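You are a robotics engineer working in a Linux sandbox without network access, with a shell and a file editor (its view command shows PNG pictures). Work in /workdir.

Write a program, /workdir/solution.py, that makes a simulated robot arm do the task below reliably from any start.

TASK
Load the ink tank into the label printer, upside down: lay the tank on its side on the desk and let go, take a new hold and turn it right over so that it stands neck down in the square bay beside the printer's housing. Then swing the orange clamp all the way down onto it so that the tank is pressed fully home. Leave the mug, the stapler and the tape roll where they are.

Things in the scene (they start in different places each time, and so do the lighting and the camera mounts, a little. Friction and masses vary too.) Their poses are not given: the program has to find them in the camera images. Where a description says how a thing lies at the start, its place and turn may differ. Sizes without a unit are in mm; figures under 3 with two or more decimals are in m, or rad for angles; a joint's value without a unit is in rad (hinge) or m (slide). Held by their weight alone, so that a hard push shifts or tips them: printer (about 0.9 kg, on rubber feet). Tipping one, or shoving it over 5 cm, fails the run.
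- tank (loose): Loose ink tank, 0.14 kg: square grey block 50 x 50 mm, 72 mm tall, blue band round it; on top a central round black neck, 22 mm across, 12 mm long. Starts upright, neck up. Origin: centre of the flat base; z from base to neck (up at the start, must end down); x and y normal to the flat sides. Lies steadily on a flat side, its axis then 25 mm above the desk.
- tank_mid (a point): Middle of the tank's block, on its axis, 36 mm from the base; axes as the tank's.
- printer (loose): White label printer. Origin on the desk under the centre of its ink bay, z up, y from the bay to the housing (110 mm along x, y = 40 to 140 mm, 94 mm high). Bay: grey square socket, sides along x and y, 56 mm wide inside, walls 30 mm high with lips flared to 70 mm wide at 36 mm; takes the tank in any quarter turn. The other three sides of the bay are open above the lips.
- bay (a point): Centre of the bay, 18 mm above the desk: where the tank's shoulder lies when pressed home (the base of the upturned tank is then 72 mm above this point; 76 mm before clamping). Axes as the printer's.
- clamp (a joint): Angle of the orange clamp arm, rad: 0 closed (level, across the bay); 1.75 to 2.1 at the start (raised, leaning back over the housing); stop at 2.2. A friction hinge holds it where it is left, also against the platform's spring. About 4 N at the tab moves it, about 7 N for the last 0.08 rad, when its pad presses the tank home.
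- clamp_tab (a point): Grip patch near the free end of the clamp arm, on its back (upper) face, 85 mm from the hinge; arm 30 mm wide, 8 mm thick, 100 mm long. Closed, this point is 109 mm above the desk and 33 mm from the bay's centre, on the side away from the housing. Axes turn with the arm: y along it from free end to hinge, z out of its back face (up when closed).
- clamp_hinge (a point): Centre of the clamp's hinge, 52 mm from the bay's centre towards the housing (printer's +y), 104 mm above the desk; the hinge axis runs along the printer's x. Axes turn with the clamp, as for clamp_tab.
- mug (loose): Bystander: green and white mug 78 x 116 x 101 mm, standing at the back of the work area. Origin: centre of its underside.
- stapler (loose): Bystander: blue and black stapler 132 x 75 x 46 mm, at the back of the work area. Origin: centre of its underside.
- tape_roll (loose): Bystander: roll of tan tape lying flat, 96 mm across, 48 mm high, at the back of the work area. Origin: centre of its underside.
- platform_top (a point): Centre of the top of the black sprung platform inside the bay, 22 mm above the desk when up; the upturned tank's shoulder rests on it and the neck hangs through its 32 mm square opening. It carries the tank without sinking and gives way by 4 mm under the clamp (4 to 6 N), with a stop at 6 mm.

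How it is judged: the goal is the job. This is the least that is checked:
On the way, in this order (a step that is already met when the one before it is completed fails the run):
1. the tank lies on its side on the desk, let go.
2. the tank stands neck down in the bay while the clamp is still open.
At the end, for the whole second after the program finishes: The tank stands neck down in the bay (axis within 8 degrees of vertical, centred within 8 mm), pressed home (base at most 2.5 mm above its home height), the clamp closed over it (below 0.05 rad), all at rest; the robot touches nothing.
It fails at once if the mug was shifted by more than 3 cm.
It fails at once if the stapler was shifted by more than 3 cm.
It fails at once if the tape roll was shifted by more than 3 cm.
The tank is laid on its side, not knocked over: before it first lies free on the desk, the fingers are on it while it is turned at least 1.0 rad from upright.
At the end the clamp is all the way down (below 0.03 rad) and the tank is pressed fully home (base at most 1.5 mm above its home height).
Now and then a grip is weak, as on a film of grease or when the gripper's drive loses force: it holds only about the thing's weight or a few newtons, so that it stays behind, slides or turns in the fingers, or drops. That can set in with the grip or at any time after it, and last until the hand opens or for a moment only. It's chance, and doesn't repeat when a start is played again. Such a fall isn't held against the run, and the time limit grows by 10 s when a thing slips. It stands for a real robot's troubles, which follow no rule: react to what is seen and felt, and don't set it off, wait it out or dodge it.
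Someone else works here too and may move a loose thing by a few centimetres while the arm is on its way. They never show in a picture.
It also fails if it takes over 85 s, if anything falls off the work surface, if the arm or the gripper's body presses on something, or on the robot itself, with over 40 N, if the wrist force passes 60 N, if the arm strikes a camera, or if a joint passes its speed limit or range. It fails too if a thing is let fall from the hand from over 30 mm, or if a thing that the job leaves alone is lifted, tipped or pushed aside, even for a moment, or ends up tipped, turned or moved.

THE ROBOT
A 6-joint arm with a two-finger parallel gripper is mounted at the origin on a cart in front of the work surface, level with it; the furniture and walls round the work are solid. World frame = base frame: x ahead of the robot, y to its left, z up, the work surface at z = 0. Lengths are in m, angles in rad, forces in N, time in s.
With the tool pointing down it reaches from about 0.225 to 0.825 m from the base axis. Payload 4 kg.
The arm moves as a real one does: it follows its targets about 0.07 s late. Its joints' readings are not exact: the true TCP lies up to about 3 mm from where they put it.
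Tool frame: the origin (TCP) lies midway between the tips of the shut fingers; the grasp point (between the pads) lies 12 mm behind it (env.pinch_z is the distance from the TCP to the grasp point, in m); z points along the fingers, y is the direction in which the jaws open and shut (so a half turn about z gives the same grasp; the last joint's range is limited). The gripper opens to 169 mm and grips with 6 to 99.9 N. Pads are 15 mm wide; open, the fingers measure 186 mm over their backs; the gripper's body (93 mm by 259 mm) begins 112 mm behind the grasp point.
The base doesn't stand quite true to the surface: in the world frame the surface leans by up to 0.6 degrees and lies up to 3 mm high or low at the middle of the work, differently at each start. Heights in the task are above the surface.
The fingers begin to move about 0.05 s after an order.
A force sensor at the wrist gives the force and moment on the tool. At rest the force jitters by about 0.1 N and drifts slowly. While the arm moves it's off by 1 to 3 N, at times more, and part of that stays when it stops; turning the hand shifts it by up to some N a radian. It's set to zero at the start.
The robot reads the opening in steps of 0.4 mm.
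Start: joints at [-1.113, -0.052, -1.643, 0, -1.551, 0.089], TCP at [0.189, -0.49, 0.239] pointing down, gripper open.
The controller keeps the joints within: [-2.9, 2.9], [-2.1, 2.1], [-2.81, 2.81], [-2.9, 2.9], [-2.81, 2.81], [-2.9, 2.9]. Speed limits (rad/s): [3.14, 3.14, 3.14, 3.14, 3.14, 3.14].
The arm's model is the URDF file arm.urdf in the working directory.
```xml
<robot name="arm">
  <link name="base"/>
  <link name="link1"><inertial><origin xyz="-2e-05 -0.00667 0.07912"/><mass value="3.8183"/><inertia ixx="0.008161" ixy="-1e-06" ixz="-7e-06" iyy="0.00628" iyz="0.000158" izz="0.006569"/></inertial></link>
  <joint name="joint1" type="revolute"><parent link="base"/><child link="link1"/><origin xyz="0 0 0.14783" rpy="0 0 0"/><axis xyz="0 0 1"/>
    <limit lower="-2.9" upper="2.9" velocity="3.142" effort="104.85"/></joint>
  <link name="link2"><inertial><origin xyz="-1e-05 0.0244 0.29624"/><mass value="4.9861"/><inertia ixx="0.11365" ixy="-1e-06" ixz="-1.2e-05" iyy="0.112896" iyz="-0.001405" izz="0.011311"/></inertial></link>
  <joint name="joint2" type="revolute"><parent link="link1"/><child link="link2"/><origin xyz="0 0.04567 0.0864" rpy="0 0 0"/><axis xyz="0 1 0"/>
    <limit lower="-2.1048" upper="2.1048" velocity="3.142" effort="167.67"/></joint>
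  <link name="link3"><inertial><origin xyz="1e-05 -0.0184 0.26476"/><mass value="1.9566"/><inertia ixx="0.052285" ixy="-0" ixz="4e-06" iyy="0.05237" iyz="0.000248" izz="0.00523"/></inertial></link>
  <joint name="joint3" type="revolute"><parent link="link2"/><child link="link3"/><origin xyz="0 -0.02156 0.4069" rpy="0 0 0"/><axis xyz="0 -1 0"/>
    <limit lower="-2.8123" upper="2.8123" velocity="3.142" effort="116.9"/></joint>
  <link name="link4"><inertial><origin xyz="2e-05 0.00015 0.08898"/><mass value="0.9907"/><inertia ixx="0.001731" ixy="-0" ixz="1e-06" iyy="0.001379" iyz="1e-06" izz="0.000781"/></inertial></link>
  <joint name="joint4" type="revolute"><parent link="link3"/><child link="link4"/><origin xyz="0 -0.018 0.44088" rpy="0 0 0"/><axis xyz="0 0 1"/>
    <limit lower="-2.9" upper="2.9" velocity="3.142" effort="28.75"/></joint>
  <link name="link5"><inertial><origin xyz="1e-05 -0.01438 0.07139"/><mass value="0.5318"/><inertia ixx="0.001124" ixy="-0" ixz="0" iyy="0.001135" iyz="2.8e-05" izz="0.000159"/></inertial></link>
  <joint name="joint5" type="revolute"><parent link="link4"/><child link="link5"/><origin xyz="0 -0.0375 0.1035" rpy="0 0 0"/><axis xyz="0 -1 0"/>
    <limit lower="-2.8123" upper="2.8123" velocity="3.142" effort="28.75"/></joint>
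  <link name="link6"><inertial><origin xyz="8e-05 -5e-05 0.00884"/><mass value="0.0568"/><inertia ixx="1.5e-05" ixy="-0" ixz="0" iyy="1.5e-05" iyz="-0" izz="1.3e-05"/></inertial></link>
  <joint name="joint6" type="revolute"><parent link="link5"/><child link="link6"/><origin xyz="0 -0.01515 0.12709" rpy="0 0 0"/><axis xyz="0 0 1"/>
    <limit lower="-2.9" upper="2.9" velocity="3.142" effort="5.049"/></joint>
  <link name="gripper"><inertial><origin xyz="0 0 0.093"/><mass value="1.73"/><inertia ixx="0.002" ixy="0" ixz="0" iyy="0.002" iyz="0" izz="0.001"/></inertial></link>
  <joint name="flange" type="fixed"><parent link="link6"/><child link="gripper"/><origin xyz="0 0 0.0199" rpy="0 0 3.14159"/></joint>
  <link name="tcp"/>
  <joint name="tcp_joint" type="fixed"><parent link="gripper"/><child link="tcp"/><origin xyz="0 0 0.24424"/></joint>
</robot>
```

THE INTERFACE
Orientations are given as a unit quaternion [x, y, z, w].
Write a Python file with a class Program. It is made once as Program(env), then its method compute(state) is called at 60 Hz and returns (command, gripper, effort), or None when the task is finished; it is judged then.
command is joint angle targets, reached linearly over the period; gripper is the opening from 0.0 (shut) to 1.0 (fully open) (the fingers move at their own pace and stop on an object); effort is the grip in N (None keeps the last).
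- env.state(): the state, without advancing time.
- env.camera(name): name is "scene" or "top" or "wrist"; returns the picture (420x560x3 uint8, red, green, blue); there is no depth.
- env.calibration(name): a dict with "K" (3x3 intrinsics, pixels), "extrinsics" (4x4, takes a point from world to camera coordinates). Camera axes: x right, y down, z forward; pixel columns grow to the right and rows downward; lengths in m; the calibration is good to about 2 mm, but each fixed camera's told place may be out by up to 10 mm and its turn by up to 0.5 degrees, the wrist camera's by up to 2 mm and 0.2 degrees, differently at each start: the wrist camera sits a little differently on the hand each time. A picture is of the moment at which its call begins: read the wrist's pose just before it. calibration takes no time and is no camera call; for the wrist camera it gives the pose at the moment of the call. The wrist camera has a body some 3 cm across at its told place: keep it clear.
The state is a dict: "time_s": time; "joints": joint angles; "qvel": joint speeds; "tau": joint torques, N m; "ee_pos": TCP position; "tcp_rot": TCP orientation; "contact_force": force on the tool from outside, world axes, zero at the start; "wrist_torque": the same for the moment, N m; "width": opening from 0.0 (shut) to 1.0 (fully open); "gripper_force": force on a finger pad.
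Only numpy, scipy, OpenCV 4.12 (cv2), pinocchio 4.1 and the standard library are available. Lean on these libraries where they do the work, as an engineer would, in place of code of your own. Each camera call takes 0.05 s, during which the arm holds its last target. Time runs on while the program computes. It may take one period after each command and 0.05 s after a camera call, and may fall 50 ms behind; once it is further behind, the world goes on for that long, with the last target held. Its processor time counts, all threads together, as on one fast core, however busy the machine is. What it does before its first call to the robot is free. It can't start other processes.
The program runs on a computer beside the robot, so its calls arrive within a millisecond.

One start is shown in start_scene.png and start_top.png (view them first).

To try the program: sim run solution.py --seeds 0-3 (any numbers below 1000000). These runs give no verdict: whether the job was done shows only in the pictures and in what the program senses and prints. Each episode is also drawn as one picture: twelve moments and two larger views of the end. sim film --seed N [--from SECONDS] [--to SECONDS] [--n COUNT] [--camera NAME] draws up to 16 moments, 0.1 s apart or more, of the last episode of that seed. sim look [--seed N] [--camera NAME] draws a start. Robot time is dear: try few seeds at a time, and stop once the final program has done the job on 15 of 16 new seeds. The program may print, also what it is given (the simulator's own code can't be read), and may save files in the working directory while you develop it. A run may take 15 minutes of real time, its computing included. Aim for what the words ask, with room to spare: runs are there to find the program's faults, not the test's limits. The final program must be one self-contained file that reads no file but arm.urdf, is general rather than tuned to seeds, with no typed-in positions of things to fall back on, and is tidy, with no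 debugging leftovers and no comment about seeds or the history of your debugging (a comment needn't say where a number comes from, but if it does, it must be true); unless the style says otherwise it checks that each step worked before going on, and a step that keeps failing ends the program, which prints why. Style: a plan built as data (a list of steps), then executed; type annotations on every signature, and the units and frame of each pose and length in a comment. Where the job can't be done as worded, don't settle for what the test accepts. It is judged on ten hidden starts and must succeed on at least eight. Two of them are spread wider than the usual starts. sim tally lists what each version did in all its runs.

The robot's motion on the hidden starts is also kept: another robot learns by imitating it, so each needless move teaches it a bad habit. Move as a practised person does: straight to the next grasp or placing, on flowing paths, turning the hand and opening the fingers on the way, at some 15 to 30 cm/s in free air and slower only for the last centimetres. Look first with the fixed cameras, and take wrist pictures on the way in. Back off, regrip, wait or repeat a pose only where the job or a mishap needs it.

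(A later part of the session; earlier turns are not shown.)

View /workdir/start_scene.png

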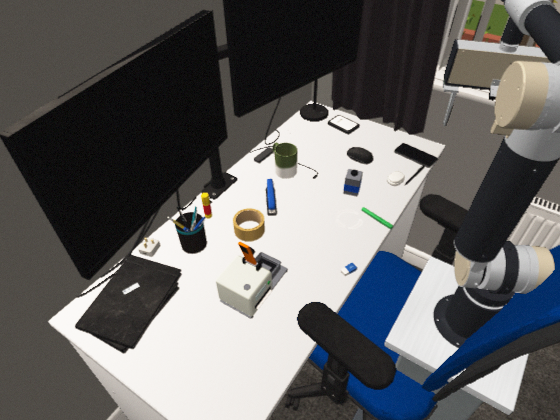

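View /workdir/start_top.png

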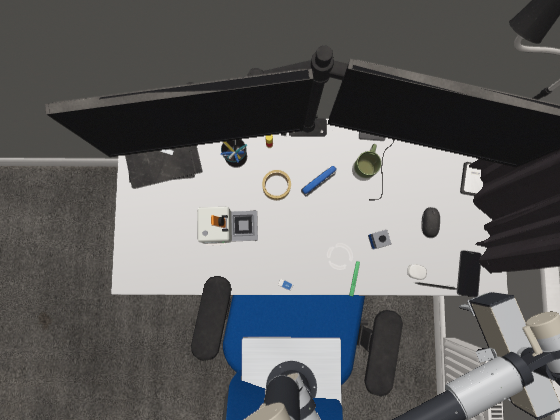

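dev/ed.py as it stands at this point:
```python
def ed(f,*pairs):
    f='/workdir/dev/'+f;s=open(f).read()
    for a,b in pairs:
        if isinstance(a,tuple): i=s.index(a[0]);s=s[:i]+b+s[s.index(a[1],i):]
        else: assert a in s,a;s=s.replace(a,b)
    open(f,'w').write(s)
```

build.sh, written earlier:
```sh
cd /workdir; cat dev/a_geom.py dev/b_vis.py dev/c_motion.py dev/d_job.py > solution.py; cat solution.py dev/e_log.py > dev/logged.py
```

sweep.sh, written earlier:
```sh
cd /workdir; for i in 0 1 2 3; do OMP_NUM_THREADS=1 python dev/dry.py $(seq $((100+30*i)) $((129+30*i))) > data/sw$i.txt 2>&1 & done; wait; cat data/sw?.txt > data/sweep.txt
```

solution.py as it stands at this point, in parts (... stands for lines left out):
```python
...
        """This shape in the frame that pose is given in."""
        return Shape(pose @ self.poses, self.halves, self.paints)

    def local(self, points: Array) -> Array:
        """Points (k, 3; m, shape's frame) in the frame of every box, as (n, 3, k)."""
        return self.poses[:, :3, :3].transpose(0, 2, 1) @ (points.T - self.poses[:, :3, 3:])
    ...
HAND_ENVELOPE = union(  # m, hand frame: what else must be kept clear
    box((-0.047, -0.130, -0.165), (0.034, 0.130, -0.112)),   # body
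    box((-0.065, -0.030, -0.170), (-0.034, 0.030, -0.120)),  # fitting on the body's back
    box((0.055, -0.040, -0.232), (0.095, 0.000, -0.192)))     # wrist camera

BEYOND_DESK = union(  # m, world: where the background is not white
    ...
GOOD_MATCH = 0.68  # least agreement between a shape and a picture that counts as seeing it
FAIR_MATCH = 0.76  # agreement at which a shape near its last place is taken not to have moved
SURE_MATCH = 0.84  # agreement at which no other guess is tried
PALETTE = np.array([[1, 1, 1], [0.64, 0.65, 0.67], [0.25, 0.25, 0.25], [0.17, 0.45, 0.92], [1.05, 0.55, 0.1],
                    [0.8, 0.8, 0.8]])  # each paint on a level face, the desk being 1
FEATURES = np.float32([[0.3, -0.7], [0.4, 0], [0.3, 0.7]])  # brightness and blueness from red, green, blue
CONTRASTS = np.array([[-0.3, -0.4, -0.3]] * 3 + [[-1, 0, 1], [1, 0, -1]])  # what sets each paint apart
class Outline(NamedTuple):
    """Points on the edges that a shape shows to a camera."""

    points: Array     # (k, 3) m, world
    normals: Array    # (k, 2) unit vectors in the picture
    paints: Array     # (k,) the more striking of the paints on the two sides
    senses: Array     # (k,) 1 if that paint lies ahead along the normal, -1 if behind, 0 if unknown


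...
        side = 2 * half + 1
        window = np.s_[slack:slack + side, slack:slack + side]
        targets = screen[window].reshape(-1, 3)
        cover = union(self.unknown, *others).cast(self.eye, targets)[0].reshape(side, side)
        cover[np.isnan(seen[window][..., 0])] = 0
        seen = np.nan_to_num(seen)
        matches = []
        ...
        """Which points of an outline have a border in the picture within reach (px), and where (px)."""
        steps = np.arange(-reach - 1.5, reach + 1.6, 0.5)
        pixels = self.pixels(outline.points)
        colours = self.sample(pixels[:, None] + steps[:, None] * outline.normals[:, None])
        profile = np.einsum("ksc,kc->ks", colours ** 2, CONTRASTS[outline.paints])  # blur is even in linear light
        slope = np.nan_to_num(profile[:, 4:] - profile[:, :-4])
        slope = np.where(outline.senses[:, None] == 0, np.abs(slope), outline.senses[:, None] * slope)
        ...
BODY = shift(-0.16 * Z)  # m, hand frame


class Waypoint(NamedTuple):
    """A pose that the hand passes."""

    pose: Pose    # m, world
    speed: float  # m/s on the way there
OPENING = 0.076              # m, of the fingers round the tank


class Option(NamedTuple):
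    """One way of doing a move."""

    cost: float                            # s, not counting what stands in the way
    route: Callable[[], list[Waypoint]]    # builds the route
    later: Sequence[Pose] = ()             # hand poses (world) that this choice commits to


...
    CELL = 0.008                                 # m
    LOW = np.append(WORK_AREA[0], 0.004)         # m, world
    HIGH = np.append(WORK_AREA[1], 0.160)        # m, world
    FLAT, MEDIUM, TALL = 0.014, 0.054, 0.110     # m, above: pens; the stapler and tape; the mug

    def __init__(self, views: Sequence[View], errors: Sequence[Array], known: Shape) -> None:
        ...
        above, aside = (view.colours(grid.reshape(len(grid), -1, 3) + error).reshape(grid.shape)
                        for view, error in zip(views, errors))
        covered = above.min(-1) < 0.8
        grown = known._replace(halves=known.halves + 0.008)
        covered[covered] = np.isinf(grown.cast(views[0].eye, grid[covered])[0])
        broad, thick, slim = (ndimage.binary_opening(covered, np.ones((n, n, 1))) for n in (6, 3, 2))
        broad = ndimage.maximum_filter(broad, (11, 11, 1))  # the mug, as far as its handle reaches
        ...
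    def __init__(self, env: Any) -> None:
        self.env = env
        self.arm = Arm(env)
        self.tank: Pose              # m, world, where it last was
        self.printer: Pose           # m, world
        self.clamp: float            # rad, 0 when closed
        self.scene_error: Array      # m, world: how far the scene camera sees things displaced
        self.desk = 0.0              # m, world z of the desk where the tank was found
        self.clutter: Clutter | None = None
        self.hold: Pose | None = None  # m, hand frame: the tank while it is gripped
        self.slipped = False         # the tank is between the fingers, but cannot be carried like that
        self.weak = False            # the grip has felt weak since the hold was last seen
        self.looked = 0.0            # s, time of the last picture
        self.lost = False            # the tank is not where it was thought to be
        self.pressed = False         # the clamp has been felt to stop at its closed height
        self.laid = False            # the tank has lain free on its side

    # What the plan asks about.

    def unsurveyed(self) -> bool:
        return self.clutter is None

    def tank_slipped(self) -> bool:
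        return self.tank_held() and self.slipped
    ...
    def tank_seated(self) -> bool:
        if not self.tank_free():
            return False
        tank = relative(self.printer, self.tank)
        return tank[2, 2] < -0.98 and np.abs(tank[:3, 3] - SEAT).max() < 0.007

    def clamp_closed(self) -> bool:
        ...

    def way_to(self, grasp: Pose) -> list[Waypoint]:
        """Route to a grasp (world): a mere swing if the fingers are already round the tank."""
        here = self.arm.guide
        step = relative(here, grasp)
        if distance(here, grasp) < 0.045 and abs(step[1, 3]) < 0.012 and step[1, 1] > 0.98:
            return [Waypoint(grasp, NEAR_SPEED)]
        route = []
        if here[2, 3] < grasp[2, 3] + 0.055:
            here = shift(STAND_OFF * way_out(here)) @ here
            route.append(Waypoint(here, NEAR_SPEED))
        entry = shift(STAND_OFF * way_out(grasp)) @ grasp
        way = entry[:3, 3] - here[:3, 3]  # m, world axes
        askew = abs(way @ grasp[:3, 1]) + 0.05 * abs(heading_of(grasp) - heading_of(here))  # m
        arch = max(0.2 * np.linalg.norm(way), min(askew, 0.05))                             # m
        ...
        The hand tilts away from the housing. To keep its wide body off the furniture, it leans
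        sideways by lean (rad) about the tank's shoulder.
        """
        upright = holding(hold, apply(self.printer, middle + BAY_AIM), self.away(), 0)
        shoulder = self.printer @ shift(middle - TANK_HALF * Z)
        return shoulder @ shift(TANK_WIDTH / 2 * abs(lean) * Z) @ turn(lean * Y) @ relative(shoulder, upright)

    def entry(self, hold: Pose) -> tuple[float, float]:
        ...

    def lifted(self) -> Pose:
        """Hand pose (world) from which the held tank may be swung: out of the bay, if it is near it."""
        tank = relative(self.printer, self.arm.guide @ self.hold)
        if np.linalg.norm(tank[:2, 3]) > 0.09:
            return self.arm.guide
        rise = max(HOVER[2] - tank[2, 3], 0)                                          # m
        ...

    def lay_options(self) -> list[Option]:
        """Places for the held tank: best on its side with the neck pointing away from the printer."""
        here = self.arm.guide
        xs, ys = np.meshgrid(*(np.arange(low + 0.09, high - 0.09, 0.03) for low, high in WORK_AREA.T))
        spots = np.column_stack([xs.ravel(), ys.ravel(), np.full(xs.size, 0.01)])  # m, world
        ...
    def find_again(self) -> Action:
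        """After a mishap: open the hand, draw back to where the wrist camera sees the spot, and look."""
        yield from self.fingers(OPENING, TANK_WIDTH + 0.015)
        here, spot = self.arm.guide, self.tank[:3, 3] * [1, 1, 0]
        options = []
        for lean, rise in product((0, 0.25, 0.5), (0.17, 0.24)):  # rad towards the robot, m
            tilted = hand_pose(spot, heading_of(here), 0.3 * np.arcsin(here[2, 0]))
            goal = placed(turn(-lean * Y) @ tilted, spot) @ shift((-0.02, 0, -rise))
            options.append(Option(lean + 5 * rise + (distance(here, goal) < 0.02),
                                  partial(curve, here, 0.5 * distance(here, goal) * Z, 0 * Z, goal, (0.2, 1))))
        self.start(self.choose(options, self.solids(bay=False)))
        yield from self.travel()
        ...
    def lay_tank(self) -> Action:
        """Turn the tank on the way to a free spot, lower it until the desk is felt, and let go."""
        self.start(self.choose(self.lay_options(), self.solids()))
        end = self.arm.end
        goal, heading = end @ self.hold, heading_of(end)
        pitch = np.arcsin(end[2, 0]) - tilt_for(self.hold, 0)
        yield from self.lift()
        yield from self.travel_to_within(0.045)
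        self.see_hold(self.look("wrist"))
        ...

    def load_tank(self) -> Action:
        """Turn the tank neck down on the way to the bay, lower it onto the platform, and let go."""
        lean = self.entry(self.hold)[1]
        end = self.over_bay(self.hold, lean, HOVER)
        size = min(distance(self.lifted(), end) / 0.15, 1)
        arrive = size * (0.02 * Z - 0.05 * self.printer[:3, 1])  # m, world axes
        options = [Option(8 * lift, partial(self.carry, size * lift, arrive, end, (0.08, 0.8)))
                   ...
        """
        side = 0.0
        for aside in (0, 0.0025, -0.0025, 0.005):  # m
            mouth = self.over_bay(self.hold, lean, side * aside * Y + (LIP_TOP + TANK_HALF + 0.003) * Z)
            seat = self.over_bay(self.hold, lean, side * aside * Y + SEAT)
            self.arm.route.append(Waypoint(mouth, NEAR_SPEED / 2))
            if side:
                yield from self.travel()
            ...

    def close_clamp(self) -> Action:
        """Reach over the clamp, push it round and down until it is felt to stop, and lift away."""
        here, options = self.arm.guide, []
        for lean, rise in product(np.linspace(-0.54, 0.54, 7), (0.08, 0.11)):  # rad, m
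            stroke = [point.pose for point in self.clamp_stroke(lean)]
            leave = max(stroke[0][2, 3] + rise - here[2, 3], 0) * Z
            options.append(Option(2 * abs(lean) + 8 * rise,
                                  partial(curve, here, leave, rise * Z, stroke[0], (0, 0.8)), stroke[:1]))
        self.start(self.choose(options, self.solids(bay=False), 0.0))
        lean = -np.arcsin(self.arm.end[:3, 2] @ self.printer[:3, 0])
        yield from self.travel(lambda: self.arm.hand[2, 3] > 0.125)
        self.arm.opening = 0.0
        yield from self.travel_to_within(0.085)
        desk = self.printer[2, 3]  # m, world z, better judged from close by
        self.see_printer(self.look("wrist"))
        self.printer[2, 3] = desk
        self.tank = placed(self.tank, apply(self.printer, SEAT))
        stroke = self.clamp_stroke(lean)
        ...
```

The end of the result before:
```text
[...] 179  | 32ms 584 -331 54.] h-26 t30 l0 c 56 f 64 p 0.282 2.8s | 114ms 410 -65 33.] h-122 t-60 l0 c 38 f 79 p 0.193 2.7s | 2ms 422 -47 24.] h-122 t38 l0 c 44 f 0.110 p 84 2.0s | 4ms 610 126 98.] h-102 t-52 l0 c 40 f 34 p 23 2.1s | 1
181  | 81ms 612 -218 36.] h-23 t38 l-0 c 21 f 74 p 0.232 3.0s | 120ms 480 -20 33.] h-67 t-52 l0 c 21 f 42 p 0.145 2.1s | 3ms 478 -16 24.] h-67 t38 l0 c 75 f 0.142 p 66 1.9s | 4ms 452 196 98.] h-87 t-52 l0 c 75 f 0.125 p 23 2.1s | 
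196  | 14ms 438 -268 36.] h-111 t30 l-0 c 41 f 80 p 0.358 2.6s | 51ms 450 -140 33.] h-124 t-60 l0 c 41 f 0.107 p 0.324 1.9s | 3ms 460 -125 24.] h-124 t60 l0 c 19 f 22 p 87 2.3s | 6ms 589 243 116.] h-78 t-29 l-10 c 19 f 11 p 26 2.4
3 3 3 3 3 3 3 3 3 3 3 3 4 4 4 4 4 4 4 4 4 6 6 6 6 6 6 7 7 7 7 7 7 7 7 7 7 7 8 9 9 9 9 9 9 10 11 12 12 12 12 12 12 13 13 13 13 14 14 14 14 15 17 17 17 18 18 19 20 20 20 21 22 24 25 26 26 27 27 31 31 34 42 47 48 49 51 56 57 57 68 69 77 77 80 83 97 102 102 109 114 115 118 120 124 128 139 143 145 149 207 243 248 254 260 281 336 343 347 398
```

```bash
cd /workdir; sh dev/build.sh; sim run dev/logged.py --seeds 189,153,144,125 2>&1 | tail -40; sim tally | tail -2
```

```text
seed 189: ran (19.08 s, 0.73 s of it while the program computed)
  peaks (forces smoothed over 0.04 s; joint_speed as a share of its limit): {'wrist_N': 16.54, 'joint_speed': 0.51}
  printed:
     17.78 The tank is loaded and the clamp is closed.
    data/r_15816 halts ['6.96', '13.20', '17.03'] weak grip None
seed 153: ran (20.52 s, 0.89 s of it while the program computed)
  peaks (forces smoothed over 0.04 s; joint_speed as a share of its limit): {'wrist_N': 16.29, 'joint_speed': 0.64}; upsets: ['tank was moved 26 mm at 2.2 s']
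  printed:
     19.23 The tank is loaded and the clamp is closed.
    data/r_15578 halts ['8.22', '14.39', '18.48'] weak grip None
seed 144: ran (20.81 s, 1.06 s of it while the program computed)
  peaks (forces smoothed over 0.04 s; joint_speed as a share of its limit): {'wrist_N': 15.94, 'joint_speed': 0.61}; upsets: ['tank was moved 30 mm at 1.7 s']
  printed:
     19.51 The tank is loaded and the clamp is closed.
    data/r_83501 halts ['7.22', '14.66', '18.76'] weak grip [4.3583 6.1417]
seed 125: ran (20.07 s, 0.7 s of it while the program computed)
  peaks (forces smoothed over 0.04 s; joint_speed as a share of its limit): {'wrist_N': 17.13, 'joint_speed': 0.54}; upsets: ['tank was moved 32 mm at 2.5 s']
  printed:
     18.77 The tank is loaded and the clamp is closed.
    data/r_35683 halts ['7.92', '13.95', '18.02'] weak grip None
seed 125 drawn, picture: /workdir/pics/film_32_125.png
seed 144 drawn, picture: /workdir/pics/film_32_144.png
seed 153 drawn, picture: /workdir/pics/film_32_153.png
seed 189 drawn, picture: /workdir/pics/film_32_189.png
4 run
version 16, dev/logged.py: 4 runs, on seeds 125,144,153,189; peak wrist force 17 N, highest fall 0 mm, largest shift of a thing to be left alone 0 mm
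The program as it stands hasn't run.
```

View /workdir/pics/film_32_189.png

```bash
cd /workdir; tail -12 data/r_15816.txt; echo; sed -n 8,14p data/r_35683.txt; awk 'length>110{print FILENAME":"FNR": "length}' dev/[a-d]_*.py | wc -l; python -m pyflakes solution.py 2>&1 | head; awk 'length>110{print FILENAME":"FNR": "$0}' dev/[a-d]_*.py; grep -nE '^[A-Z_]+ = .*#' dev/[a-d]_*.py
```

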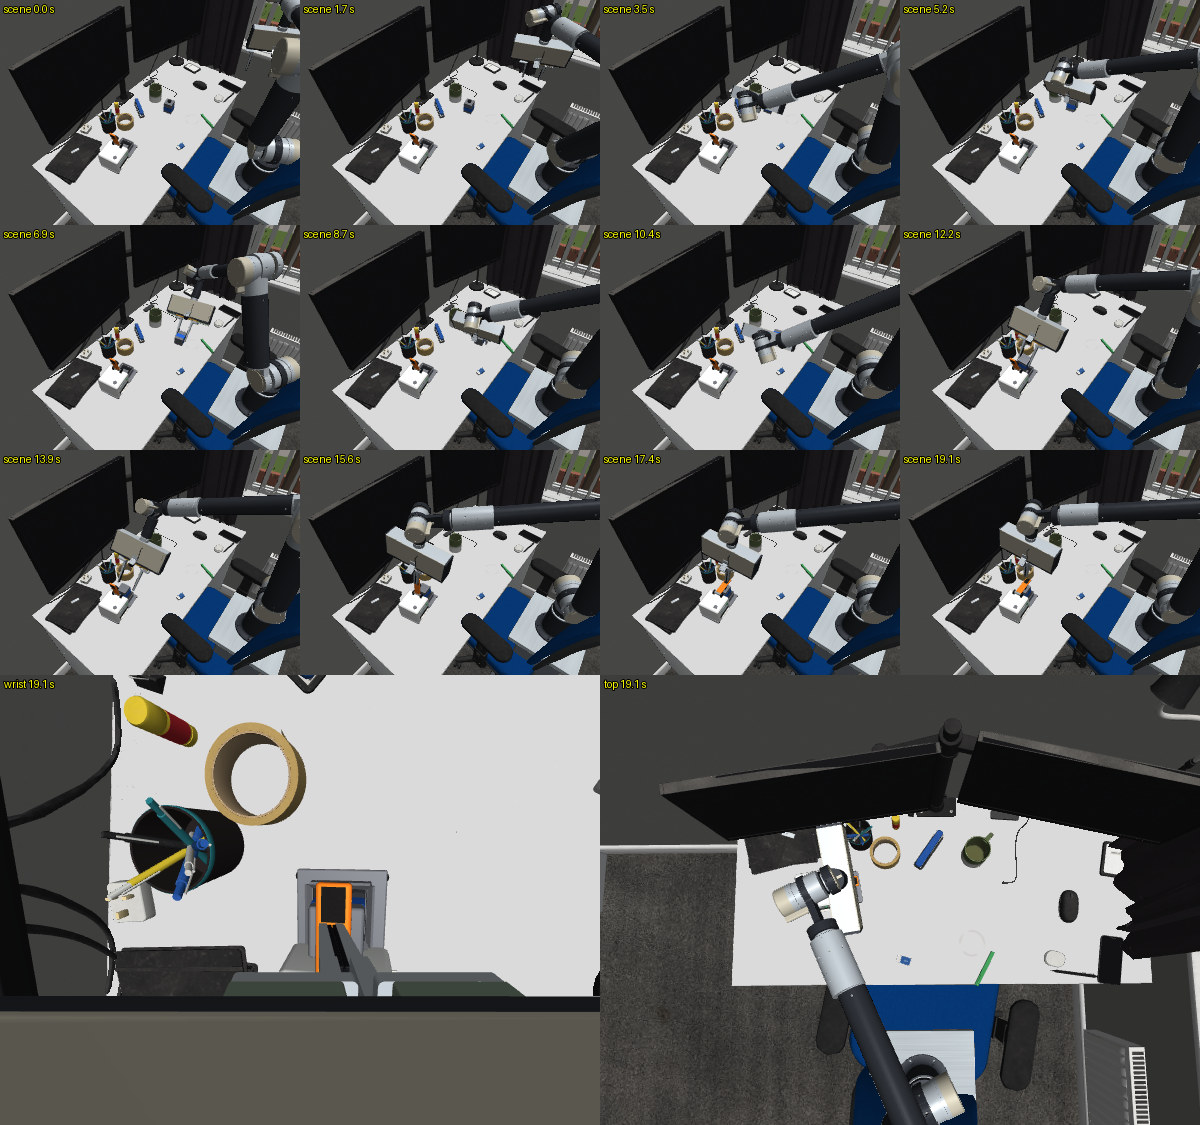

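```text
 11.35 track 35ms printer 0.90 [595.7 243.5   1.2] rpy[ 0.  -0.  10.4] d=[-0.  0.  0.]
 11.73 see_hold 12ms [0.9] [10.9  1.7 15.8] g=30.1 F=39.7
 11.73 track 34ms printer 0.90 [582.9 235.9   0.8] rpy[ 0.  -0.   9.9] d=[ 0.9 -2.7 -0.4]
 11.95 see_hold 12ms [0.88] [10.9  1.7 15.8] g=30.1 F=39.7
 11.95 track 34ms printer 0.92 [583.2 236.   -0.9] rpy[ 0.  -0.   9.9] d=[ 0.3  0.2 -1.7]
 13.20 halt 0ms [574.5 238.3  80.7] rpy[-168.1   29.6  -74.2] F=[-1.3 -0.6  2.2]
 13.78 track 16ms tank 0.92 [581.9 235.5  60.8] rpy[-180.    -0.1    9.9] d=[ 5.4 -1.7 -1.6]
 13.78 choose 12ms [563. 340. 189.] head -80 tilt 0 lean -10 gaps clutter 1.000 furn 0.031 prn 0.024
 14.83 track 36ms printer 0.87 [584.3 232.3   0.4] rpy[ 0.  -0.   9.7] d=[ 1.1 -3.7  1.3]
 17.03 halt 0ms [587.5 207.5 122.1] rpy[-169.5    0.   -80.3] F=[-4.1  0.8 16.5]
 17.78 see_clamp 48ms [0.88] -0.057
 17.78 >>> The tank is loaded and the clamp is closed.

  0.82 choose 61ms [ 613. -177.   36.] head -0 tilt 52 lean 0 gaps clutter 0.019 furn 0.082 prn 0.277
  2.98 track 15ms tank 0.91 [ 639.  -153.7   32.8] rpy[ 0.   0.  -0.8] d=[26.2 23.3 -3.2]
  2.98 choose 25ms [ 639. -154.   51.] head -1 tilt 30 lean 0 gaps clutter 0.021 furn 0.131 prn 0.277
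  4.03 track 15ms tank 0.96 [ 639.1 -155.7   33. ] rpy[ 0.   0.  -0.4] d=[ 0.1 -2.   0.2]
  4.98 see_hold 12ms [0.91] [-9.   1.7 16.8] g=150.0 F=40.0
  4.98 choose 8ms [479.  21.  29.] head -99 tilt -60 lean 0 gaps clutter 0.034 furn 0.044 prn 0.190
  5.38 see_hold 60ms [0.83, 0.82, 0.82] [-9.   1.7 16.8] g=150.0 F=40.0
11
dev/b_vis.py:104:             depth, paints, level = (part.reshape(side, side) for part in shape.at(guess).cast(self.eye, targets))
dev/b_vis.py:126:         scene = union(shape, self.unknown, *(other._replace(paints=0 * other.paints + HIDDEN) for other in others))
dev/b_vis.py:134:         (near, before, _), (far, after, _) = (scene.cast(self.eye, points + step * sideways) for step in (-5e-4, 5e-4))
dev/b_vis.py:144:         along, aside = (self.pixels(points + 1e-3 * way) - self.pixels(points) for way in (axes[:, 0], sideways))
dev/b_vis.py:154:         profile = np.einsum("ksc,kc->ks", colours ** 2, CONTRASTS[outline.paints])  # blur is even in linear light
dev/b_vis.py:194:         met = (np.abs(misfit(values, *data)[:-len(values)]) < 0.7).sum() / max((found | (outline.senses != 0)).sum(), 12)
dev/c_motion.py:267:         height = np.where(aside.min(-1) < 0.85, np.select([broad & bulky, bulky], [self.TALL, self.MEDIUM]), 0)
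dev/d_job.py:135:         match = view.track(PRINTER, shift(error) @ self.printer, [cover._replace(halves=cover.halves + 0.002)])
dev/d_job.py:213:         return route + curve(here, leave, arch * way_out(grasp), entry, (0, 0.85)) + [Waypoint(grasp, NEAR_SPEED)]
dev/d_job.py:483:                                   partial(curve, here, 0.5 * distance(here, goal) * Z, 0 * Z, goal, (0.2, 1))))
dev/d_job.py:630:         self.pressed = stop is not None and stop[2] > PRESS_FORCE and self.arm.hand[2, 3] < stroke[-1].pose[2, 3]
dev/a_geom.py:39:PERIOD = 1 / 60  # s
dev/a_geom.py:188:TANK_WIDTH = 0.050   # m
dev/a_geom.py:189:TANK_HALF = 0.036    # m, from the tank's middle to its base or its shoulder
dev/a_geom.py:190:NECK_END = 0.048     # m, from the tank's middle to the end of its neck
dev/a_geom.py:191:TANK_BEVEL = 0.0025  # m, radius of the block's edges
dev/a_geom.py:192:TANK = union(        # m, tank frame
dev/a_geom.py:197:LIP_TOP = 0.036       # m, printer z
dev/a_geom.py:198:PLATFORM_TOP = 0.022  # m, printer z
dev/a_geom.py:199:HOUSING = box((-0.055, 0.040, 0.002), (0.055, 0.140, 0.094))  # m, printer frame
dev/a_geom.py:200:PRINTER = union(      # m, printer frame
dev/a_geom.py:211:HINGE = np.array([0, 0.052, 0.104])  # m, printer frame
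dev/a_geom.py:212:CLAMP_LENGTH = 0.100                 # m, from the hinge
dev/a_geom.py:213:CLAMP_TAB = 0.085                    # m, from the hinge
dev/a_geom.py:214:CLAMP_BACK = 0.005                   # m, clamp z of the back face
dev/a_geom.py:215:CLAMP_RAISED = 1.93                  # rad, middle of its range at the start
dev/a_geom.py:216:CLAMP = union(                       # m, clamp frame
dev/a_geom.py:238:HAND_ENVELOPE = union(  # m, hand frame: what else must be kept clear
dev/a_geom.py:243:BEYOND_DESK = union(  # m, world: where the background is not white
dev/a_geom.py:247:FURNITURE = union(  # m, world: keep-out zones round the monitors, the curtain and the pen pot
dev/a_geom.py:253:ARMRESTS = union(  # m, world: of the chair; the left one overhangs the desk, and the bay may be next to it
dev/b_vis.py:3:WORK_AREA = np.array([[0.30, -0.50], [0.80, 0.55]])  # m, world x and y: the desk within reach
dev/b_vis.py:4:GOOD_MATCH = 0.68  # least agreement between a shape and a picture that counts as seeing it
dev/b_vis.py:5:FAIR_MATCH = 0.76  # agreement at which a shape near its last place is taken not to have moved
dev/b_vis.py:6:SURE_MATCH = 0.84  # agreement at which no other guess is tried
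dev/b_vis.py:9:FEATURES = np.float32([[0.3, -0.7], [0.4, 0], [0.3, 0.7]])  # brightness and blueness from red, green, blue
dev/b_vis.py:10:CONTRASTS = np.array([[-0.3, -0.4, -0.3]] * 3 + [[-1, 0, 1], [1, 0, -1]])  # what sets each paint apart
dev/b_vis.py:275:YAW_STEP = QUARTER / 6  # rad; the stances below are orientations of the tank in the world
dev/c_motion.py:3:FREE_SPEED = 0.27   # m/s
dev/c_motion.py:4:NEAR_SPEED = 0.12   # m/s, over the last centimetres
dev/c_motion.py:5:TOUCH_SPEED = 0.02  # m/s, when feeling for a contact
dev/c_motion.py:6:BODY_SPEED = 0.35   # m/s, of the gripper's heavy body
dev/c_motion.py:7:TURN_RATE = 1.1     # rad/s, of the hand
dev/c_motion.py:8:JOINT_RATE = 2.0    # rad/s
dev/c_motion.py:9:FULL_OPENING = 0.169  # m
dev/c_motion.py:10:BODY = shift(-0.16 * Z)  # m, hand frame
dev/c_motion.py:172:MARGIN = 0.035               # m, clearance below which a path is penalised
dev/c_motion.py:173:LEAST_GAP = 0.006            # m, clearance below which a path is refused
dev/c_motion.py:174:MAX_TILT = np.radians(64)    # rad, of the hand from the vertical
dev/c_motion.py:175:GRASP_TILTS = np.radians([-60, -52, -45, -38, -30, -15, 0, 15, 30, 38, 45, 52, 60])  # rad
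dev/c_motion.py:176:BAY_LEANS = (0, -0.09, 0.09, -0.18, 0.18)  # rad, about printer y, that the shallow bay takes
dev/c_motion.py:177:LAY_SKEWS = (0, -0.35, 0.35, -0.8, 0.8)    # rad, of the lying tank from the printer's axis
dev/c_motion.py:178:LIFTS = (0.05, 0.085, 0.13, 0.2)  # m, upward handles of a carrying curve
dev/c_motion.py:179:OFF_CENTRE = 0.018           # m, of a grip along the tank where the hand has to stay high
dev/c_motion.py:180:STAND_OFF = 0.085            # m, length of the straight way in to a grasp
dev/c_motion.py:181:OPENING = 0.076              # m, of the fingers round the tank
dev/d_job.py:3:GRIP_FORCE = 40.0   # N
dev/d_job.py:4:TOUCH_FORCE = 3.0   # N, tells that the held tank has been set down
dev/d_job.py:5:BUMP_FORCE = 12.0   # N, ends a move through free air
dev/d_job.py:6:PRESS_FORCE = 14.0  # N, on the closed clamp
dev/d_job.py:7:SET_DOWN_GAP = 0.008  # m, above the desk, from where the tank is lowered by feel
dev/d_job.py:8:FINGER_HALF = 0.0075  # m, half the width of a fingertip
dev/d_job.py:9:BAY_AIM = 0.0022 * Y  # m, printer axes: touching the walls showed that the camera puts the bay this short
dev/d_job.py:10:SEAT = np.array([0, 0, PLATFORM_TOP + TANK_HALF])    # m, printer frame: middle of the seated tank
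dev/d_job.py:11:HOVER = np.array([0, 0, LIP_TOP + NECK_END + 0.010])  # m, printer frame: the same, clear of the lips
dev/d_job.py:659:MAX_FAILURES = 5  # of any one step
```

```bash
cd /workdir/dev; python - <<'E'
from ed import ed
ed('b_vis.py',
("            depth, paints, level = (part.reshape(side, side) for part in shape.at(guess).cast(self.eye, targets))",
 "            hits = shape.at(guess).cast(self.eye, targets)\n            depth, paints, level = (part.reshape(side, side) for part in hits)"),
("        scene = union(shape, self.unknown, *(other._replace(paints=0 * other.paints + HIDDEN) for other in others))",
 "        cover = union(self.unknown, *others)\n        scene = union(shape, cover._replace(paints=np.full_like(cover.paints, HIDDEN)))"),
("points + step * sideways) for step in (-5e-4, 5e-4))","points + step * sideways)\n                                              for step in (-5e-4, 5e-4))  # m"),
("self.pixels(points) for way in (axes[:, 0], sideways))","self.pixels(points)\n                        for way in (axes[:, 0], sideways))"),
("        colours = self.sample(pixels[:, None] + steps[:, None] * outline.normals[:, None])\n","        light = self.sample(pixels[:, None] + steps[:, None] * outline.normals[:, None]) ** 2  # gamma undone\n"),
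("colours ** 2, CONTRASTS[outline.paints])  # blur is even in linear light","light, CONTRASTS[outline.paints])"),
("        met = (np.abs(misfit(values, *data)[:-len(values)]) < 0.7).sum() / max((found | (outline.senses != 0)).sum(), 12)",
 "        expected = max((found | (outline.senses != 0)).sum(), 12)\n        met = (np.abs(misfit(values, *data)[:-len(values)]) < 0.7).sum() / expected"),
("agreement at which a shape near its last place is taken not to have moved","agreement that settles whether a shape has moved"),
("[[1, 1, 1], [0.64, 0.65, 0.67], [0.25, 0.25, 0.25], [0.17, 0.45, 0.92], [1.05, 0.55, 0.1],\n                    [0.8","[[1, 1, 1], [0.64, 0.65, 0.67], [0.25, 0.25, 0.25], [0.17, 0.45, 0.92],\n                    [1.05, 0.55, 0.1], [0.8"),
("""    points: Array     # (k, 3) m, world
    normals: Array    # (k, 2) unit vectors in the picture
    paints: Array     # (k,) the more striking of the paints on the two sides
    senses: Array     #""","""    points: Array   # (k, 3) m, world
    normals: Array  # (k, 2) unit vectors in the picture
    paints: Array   # (k,) the more striking of the paints on the two sides
    senses: Array   #"""))
ed('c_motion.py',
(("FREE_SPEED = ","\n\nclass Waypoint"),'''FREE_SPEED = 0.27        # m/s
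NEAR_SPEED = 0.12        # m/s, over the last centimetres
TOUCH_SPEED = 0.02       # m/s, when feeling for a contact
BODY_SPEED = 0.35        # m/s, of the gripper's heavy body
TURN_RATE = 1.1          # rad/s, of the hand
JOINT_RATE = 2.0         # rad/s
FULL_OPENING = 0.169     # m
BODY = shift(-0.16 * Z)  # m, hand frame: middle of the gripper's body
'''),
(("MARGIN = ","\n\nclass Option"),'''MARGIN = 0.035                             # m, clearance below which a path is penalised
LEAST_GAP = 0.006                          # m, clearance below which a path is refused
OPENING = 0.076                            # m, of the fingers round the tank
STAND_OFF = 0.085                          # m, length of the straight way in to a grasp
OFF_CENTRE = 0.018                         # m, tank z of a grip where the hand has to stay high
LIFTS = (0.05, 0.085, 0.13, 0.2)           # m, upward handles of a carrying curve
LAY_SKEWS = (0, -0.35, 0.35, -0.8, 0.8)    # rad, of the lying tank from printer y
BAY_LEANS = (0, -0.09, 0.09, -0.18, 0.18)  # rad, about printer y, that the shallow bay takes
MAX_TILT = np.radians(64)                  # rad, of the hand from the vertical
GRASP_TILTS = np.radians([-60, -52, -45, -38, -30, -15, 0, 15, 30, 38, 45, 52, 60])  # rad
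'''),
("        height = np.where(aside.min(-1) < 0.85, np.select([broad & bulky, bulky], [self.TALL, self.MEDIUM]), 0)",
 "        height = (aside.min(-1) < 0.85) * np.select([broad & bulky, bulky], [self.TALL, self.MEDIUM])  # m"),
("""    cost: float                            # s, not counting what stands in the way
    route: Callable[[], list[Waypoint]]    # builds the route
    later: Sequence[Pose] = ()             #""","""    cost: float                          # s, not counting what stands in the way
    route: Callable[[], list[Waypoint]]  # builds the route
    later: Sequence[Pose] = ()           #"""),
("# m, above: pens; the stapler and tape; the mug","# m, world z above: pens; stapler and tape; mug"))
ed('d_job.py',
(("GRIP_FORCE = ","\n\nclass Job"),'''GRIP_FORCE = 40.0     # N
TOUCH_FORCE = 3.0     # N, tells that the held tank has been set down
BUMP_FORCE = 12.0     # N, ends a move through free air
PRESS_FORCE = 14.0    # N, on the closed clamp
SET_DOWN_GAP = 0.008  # m, above the desk, from where the tank is lowered by feel
FINGER_HALF = 0.0075  # m, half the width of a fingertip
BAY_AIM = 0.0022 * Y  # m, printer axes: from the bay as the wrist camera sees it to the bay as felt
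SEAT = np.array([0, 0, PLATFORM_TOP + TANK_HALF])     # m, printer frame: middle of the seated tank
HOVER = np.array([0, 0, LIP_TOP + NECK_END + 0.010])  # m, printer frame: the same, clear of the lips
'''),
(("        self.tank: Pose  ","\n    # What the plan"),'''        self.clutter: Clutter | None = None
        self.tank: Pose                # m, world, where it last was
        self.printer: Pose             # m, world
        self.clamp: float              # rad, 0 when closed
        self.scene_error: Array        # m, world axes: how far the scene camera sees things displaced
        self.desk = 0.0                # m, world z of the desk where the tank was found
        self.hold: Pose | None = None  # m, hand frame: the tank while it is gripped
        self.looked = 0.0              # s, time of the last picture
        self.weak = False              # the grip has felt weak since the hold was last seen
        self.slipped = False           # the tank is between the fingers, but cannot be carried like that
        self.lost = False              # the tank is not where it was thought to be
        self.laid = False              # the tank has lain free on its side
        self.pressed = False           # the clamp has been felt to stop at its closed height
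'''),
("        match = view.track(PRINTER, shift(error) @ self.printer, [cover._replace(halves=cover.halves + 0.002)])",
 "        match = view.track(PRINTER, shift(error) @ self.printer, [cover.grown(0.002)])"),
("        return route + curve(here, leave, arch * way_out(grasp), entry, (0, 0.85)) + [Waypoint(grasp, NEAR_SPEED)]",
 "        route += curve(here, leave, arch * way_out(grasp), entry, (0, 0.85))\n        return route + [Waypoint(grasp, NEAR_SPEED)]"),
("""            options.append(Option(lean + 5 * rise + (distance(here, goal) < 0.02),
                                  partial(curve, here, 0.5 * distance(here, goal) * Z, 0 * Z, goal, (0.2, 1))))""",
"""            route = partial(curve, here, 0.5 * distance(here, goal) * Z, 0 * Z, goal, (0.2, 1))
            options.append(Option(lean + 5 * rise + (distance(here, goal) < 0.02), route))"""),
("""        self.pressed = stop is not None and stop[2] > PRESS_FORCE and self.arm.hand[2, 3] < stroke[-1].pose[2, 3]""",
"""        low = self.arm.hand[2, 3] < stroke[-1].pose[2, 3]
        self.pressed = low and stop is not None and stop[2] > PRESS_FORCE"""),
("""        self.see_printer(self.look("wrist"))
        self.printer[2, 3] = desk""","""        if not self.see_printer(self.look("wrist")):
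            self.see_printer(self.look("scene"), self.scene_error, 0.012)
        self.printer[2, 3] = desk"""),
("        here = self.arm.guide\n","        here = self.arm.guide  # m, world\n"),
("        here, spot = self.arm.guide, self.tank[:3, 3] * [1, 1, 0]\n","        here, spot = self.arm.guide, self.tank[:3, 3] * [1, 1, 0]  # m, world\n"),
("        end = self.arm.end\n        goal, heading = end @ self.hold, heading_of(end)\n        pitch = np.arcsin(end[2, 0]) - tilt_for(self.hold, 0)\n",
 "        end = self.arm.end                                     # m, world: the hand\n        goal, heading = end @ self.hold, heading_of(end)       # m, world: the tank; rad\n        pitch = np.arcsin(end[2, 0]) - tilt_for(self.hold, 0)  # rad\n"),
("        lean = self.entry(self.hold)[1]\n        end = self.over_bay(self.hold, lean, HOVER)\n","        lean = self.entry(self.hold)[1]              # rad\n        end = self.over_bay(self.hold, lean, HOVER)  # m, world\n"),
("""            mouth = self.over_bay(self.hold, lean, side * aside * Y + (LIP_TOP + TANK_HALF + 0.003) * Z)
            seat = self.over_bay(self.hold, lean, side * aside * Y + SEAT)
""","""            seat = self.over_bay(self.hold, lean, side * aside * Y + SEAT)  # m, world
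            mouth = shift((LIP_TOP - PLATFORM_TOP + 0.003) * Z) @ seat      # m, world
"""),
("        here, options = self.arm.guide, []\n","        here = self.arm.guide  # m, world\n        options = []\n"),
("self.printer[:3, 0])\n        yield from self.travel(lambda","self.printer[:3, 0])  # rad\n        yield from self.travel(lambda"),
("        step = relative(here, grasp)\n","        step = relative(here, grasp)  # m, hand frame\n"),
("        entry = shift(STAND_OFF * way_out(grasp)) @ grasp\n","        entry = shift(STAND_OFF * way_out(grasp)) @ grasp  # m, world\n"),
("self.away(), 0)\n        shoulder = self.printer @ shift(middle - TANK_HALF * Z)\n","self.away(), 0)  # m, world\n        shoulder = self.printer @ shift(middle - TANK_HALF * Z)                         # m, world\n"),
("        tank = relative(self.printer, self.tank)\n","        tank = relative(self.printer, self.tank)  # m, printer frame\n"),
("        tank = relative(self.printer, self.arm.guide @ self.hold)\n","        tank = relative(self.printer, self.arm.guide @ self.hold)  # m, printer frame\n"),
)
ed('c_motion.py',("        grown = known._replace(halves=known.halves + 0.008)\n",""),("np.isinf(grown.cast","np.isinf(known.grown(0.008).cast"))
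ed('a_geom.py',("    def local(self","    def grown(self, skin: float) -> Shape:\n        \"\"\"This shape, larger all round by skin (m).\"\"\"\n        return Shape(self.poses, self.halves + skin, self.paints)\n\n    def local(self"),
("(0.095, 0.000, -0.192)))     #","(0.095, 0.000, -0.192)))    #"))
E
sh build.sh; cd ..; python - <<'E'
import ast,re
s=open('solution.py').read();t=ast.parse(s)
for n in ast.walk(t):
    if isinstance(n,ast.FunctionDef):
        if n.returns is None or any(a.annotation is None and a.arg!='self' for a in n.args.args): print('ann',n.name)
names={n.name for n in ast.walk(t) if isinstance(n,(ast.FunctionDef,ast.ClassDef))}|{n.id for n in ast.walk(t) if isinstance(n,ast.Name) and isinstance(n.ctx,ast.Store)}|{(a.asname or a.name) for n in ast.walk(t) if isinstance(n,(ast.Import,ast.ImportFrom)) for a in n.names}
print([n for n in names if len(re.findall(r'\b'+n+r'\b',s))<2], max(map(len,s.splitlines())), len(s.splitlines()))
E
sh dev/sweep.sh; grep -cE "FAILED|Error" data/sweep.txt; wc -l data/sweep.txt; sim run solution.py --seeds 300-303
```

```text
['Program', 'annotations', 'compute'] 110 1531
0
120 data/sweep.txt
seed 300: ran (19.19 s, 0.74 s of it while the program computed)
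  peaks (forces smoothed over 0.04 s; joint_speed as a share of its limit): {'wrist_N': 16.71, 'joint_speed': 0.54}; upsets: ['tank was moved 15 mm at 2.5 s']
  printed:
    The tank is loaded and the clamp is closed.
seed 301: ran (4.13 s, 0.93 s of it while the program computed)
  peaks (forces smoothed over 0.04 s; joint_speed as a share of its limit): {'wrist_N': 4.47, 'joint_speed': 0.26}; upsets: ['tank was moved 23 mm at 2.1 s']
  printed:
    Could not take the tank: no safe way was found.
    Could not take the tank: no safe way was found.
    Could not take the tank: no safe way was found.
    Could not take the tank: no safe way was found.
    Could not take the tank: no safe way was found.
    Giving up: this step has failed 5 times.
seed 302: ran (18.62 s, 0.81 s of it while the program computed)
  peaks (forces smoothed over 0.04 s; joint_speed as a share of its limit): {'wrist_N': 17.01, 'joint_speed': 0.54}; upsets: ['tank was moved 35 mm at 1.7 s']
  printed:
    The tank is loaded and the clamp is closed.
seed 303: ran (18.85 s, 0.68 s of it while the program computed)
  peaks (forces smoothed over 0.04 s; joint_speed as a share of its limit): {'wrist_N': 16.59, 'joint_speed': 0.48}
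  printed:
    The tank is loaded and the clamp is closed.
seed 300 drawn, picture: /workdir/pics/film_36_300.png
seed 301 drawn, picture: /workdir/pics/film_36_301.png
seed 302 drawn, picture: /workdir/pics/film_36_302.png
seed 303 drawn, picture: /workdir/pics/film_36_303.png
4 run
```

View /workdir/pics/film_36_301.png

```bash
cd /workdir; for c in top scene; do sim look --seed 301 --camera $c; done; ls -t pics | head -3
```

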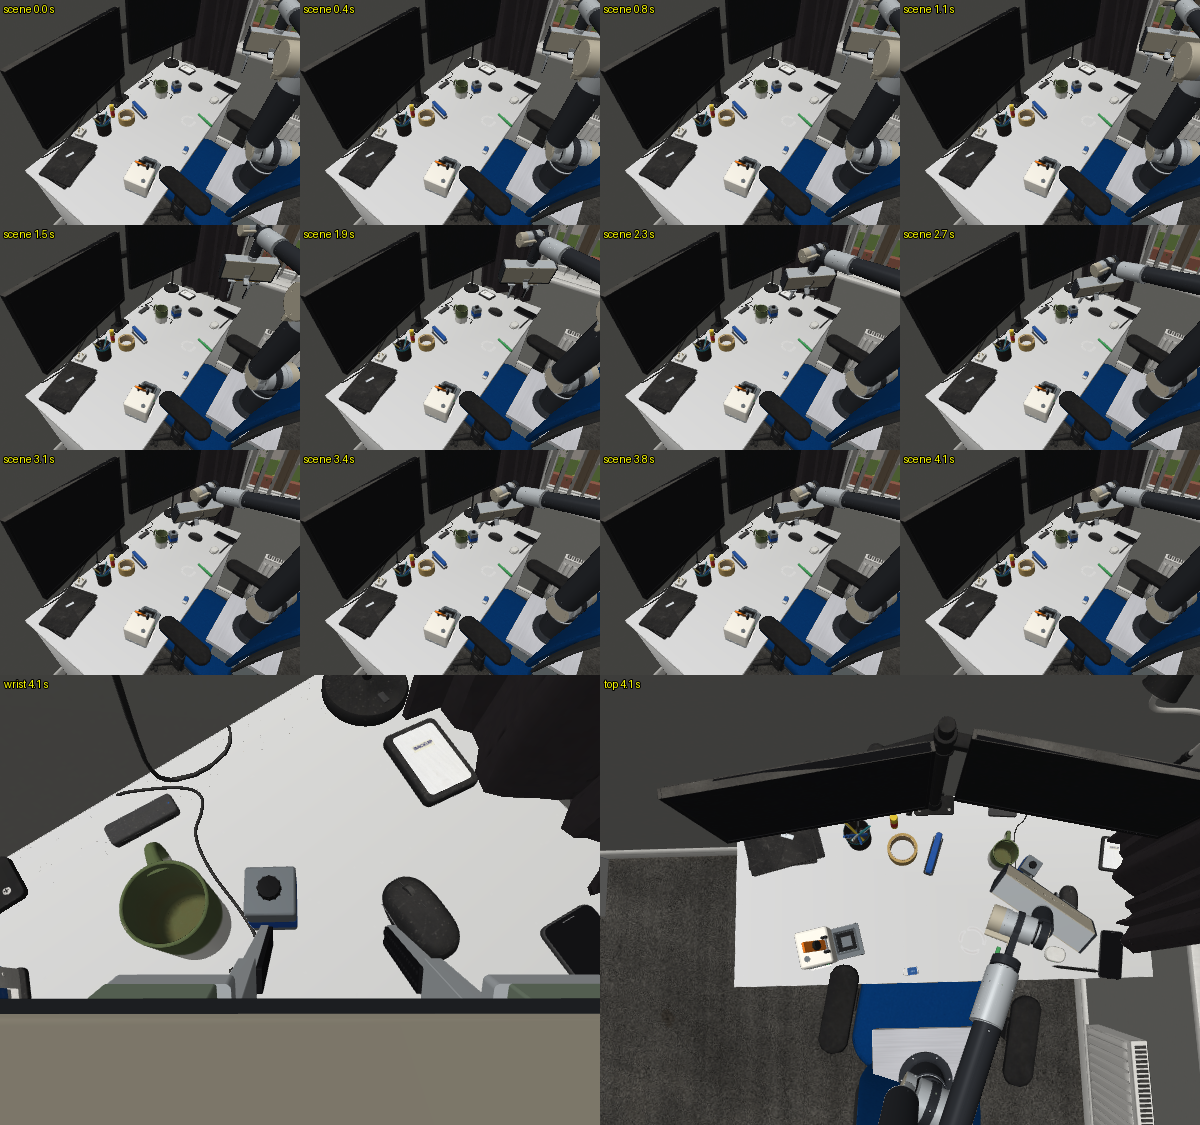

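```text
picture: /workdir/pics/look_257.png
picture: /workdir/pics/look_258.png
look_258.png
look_257.png
film_36_303.png
```

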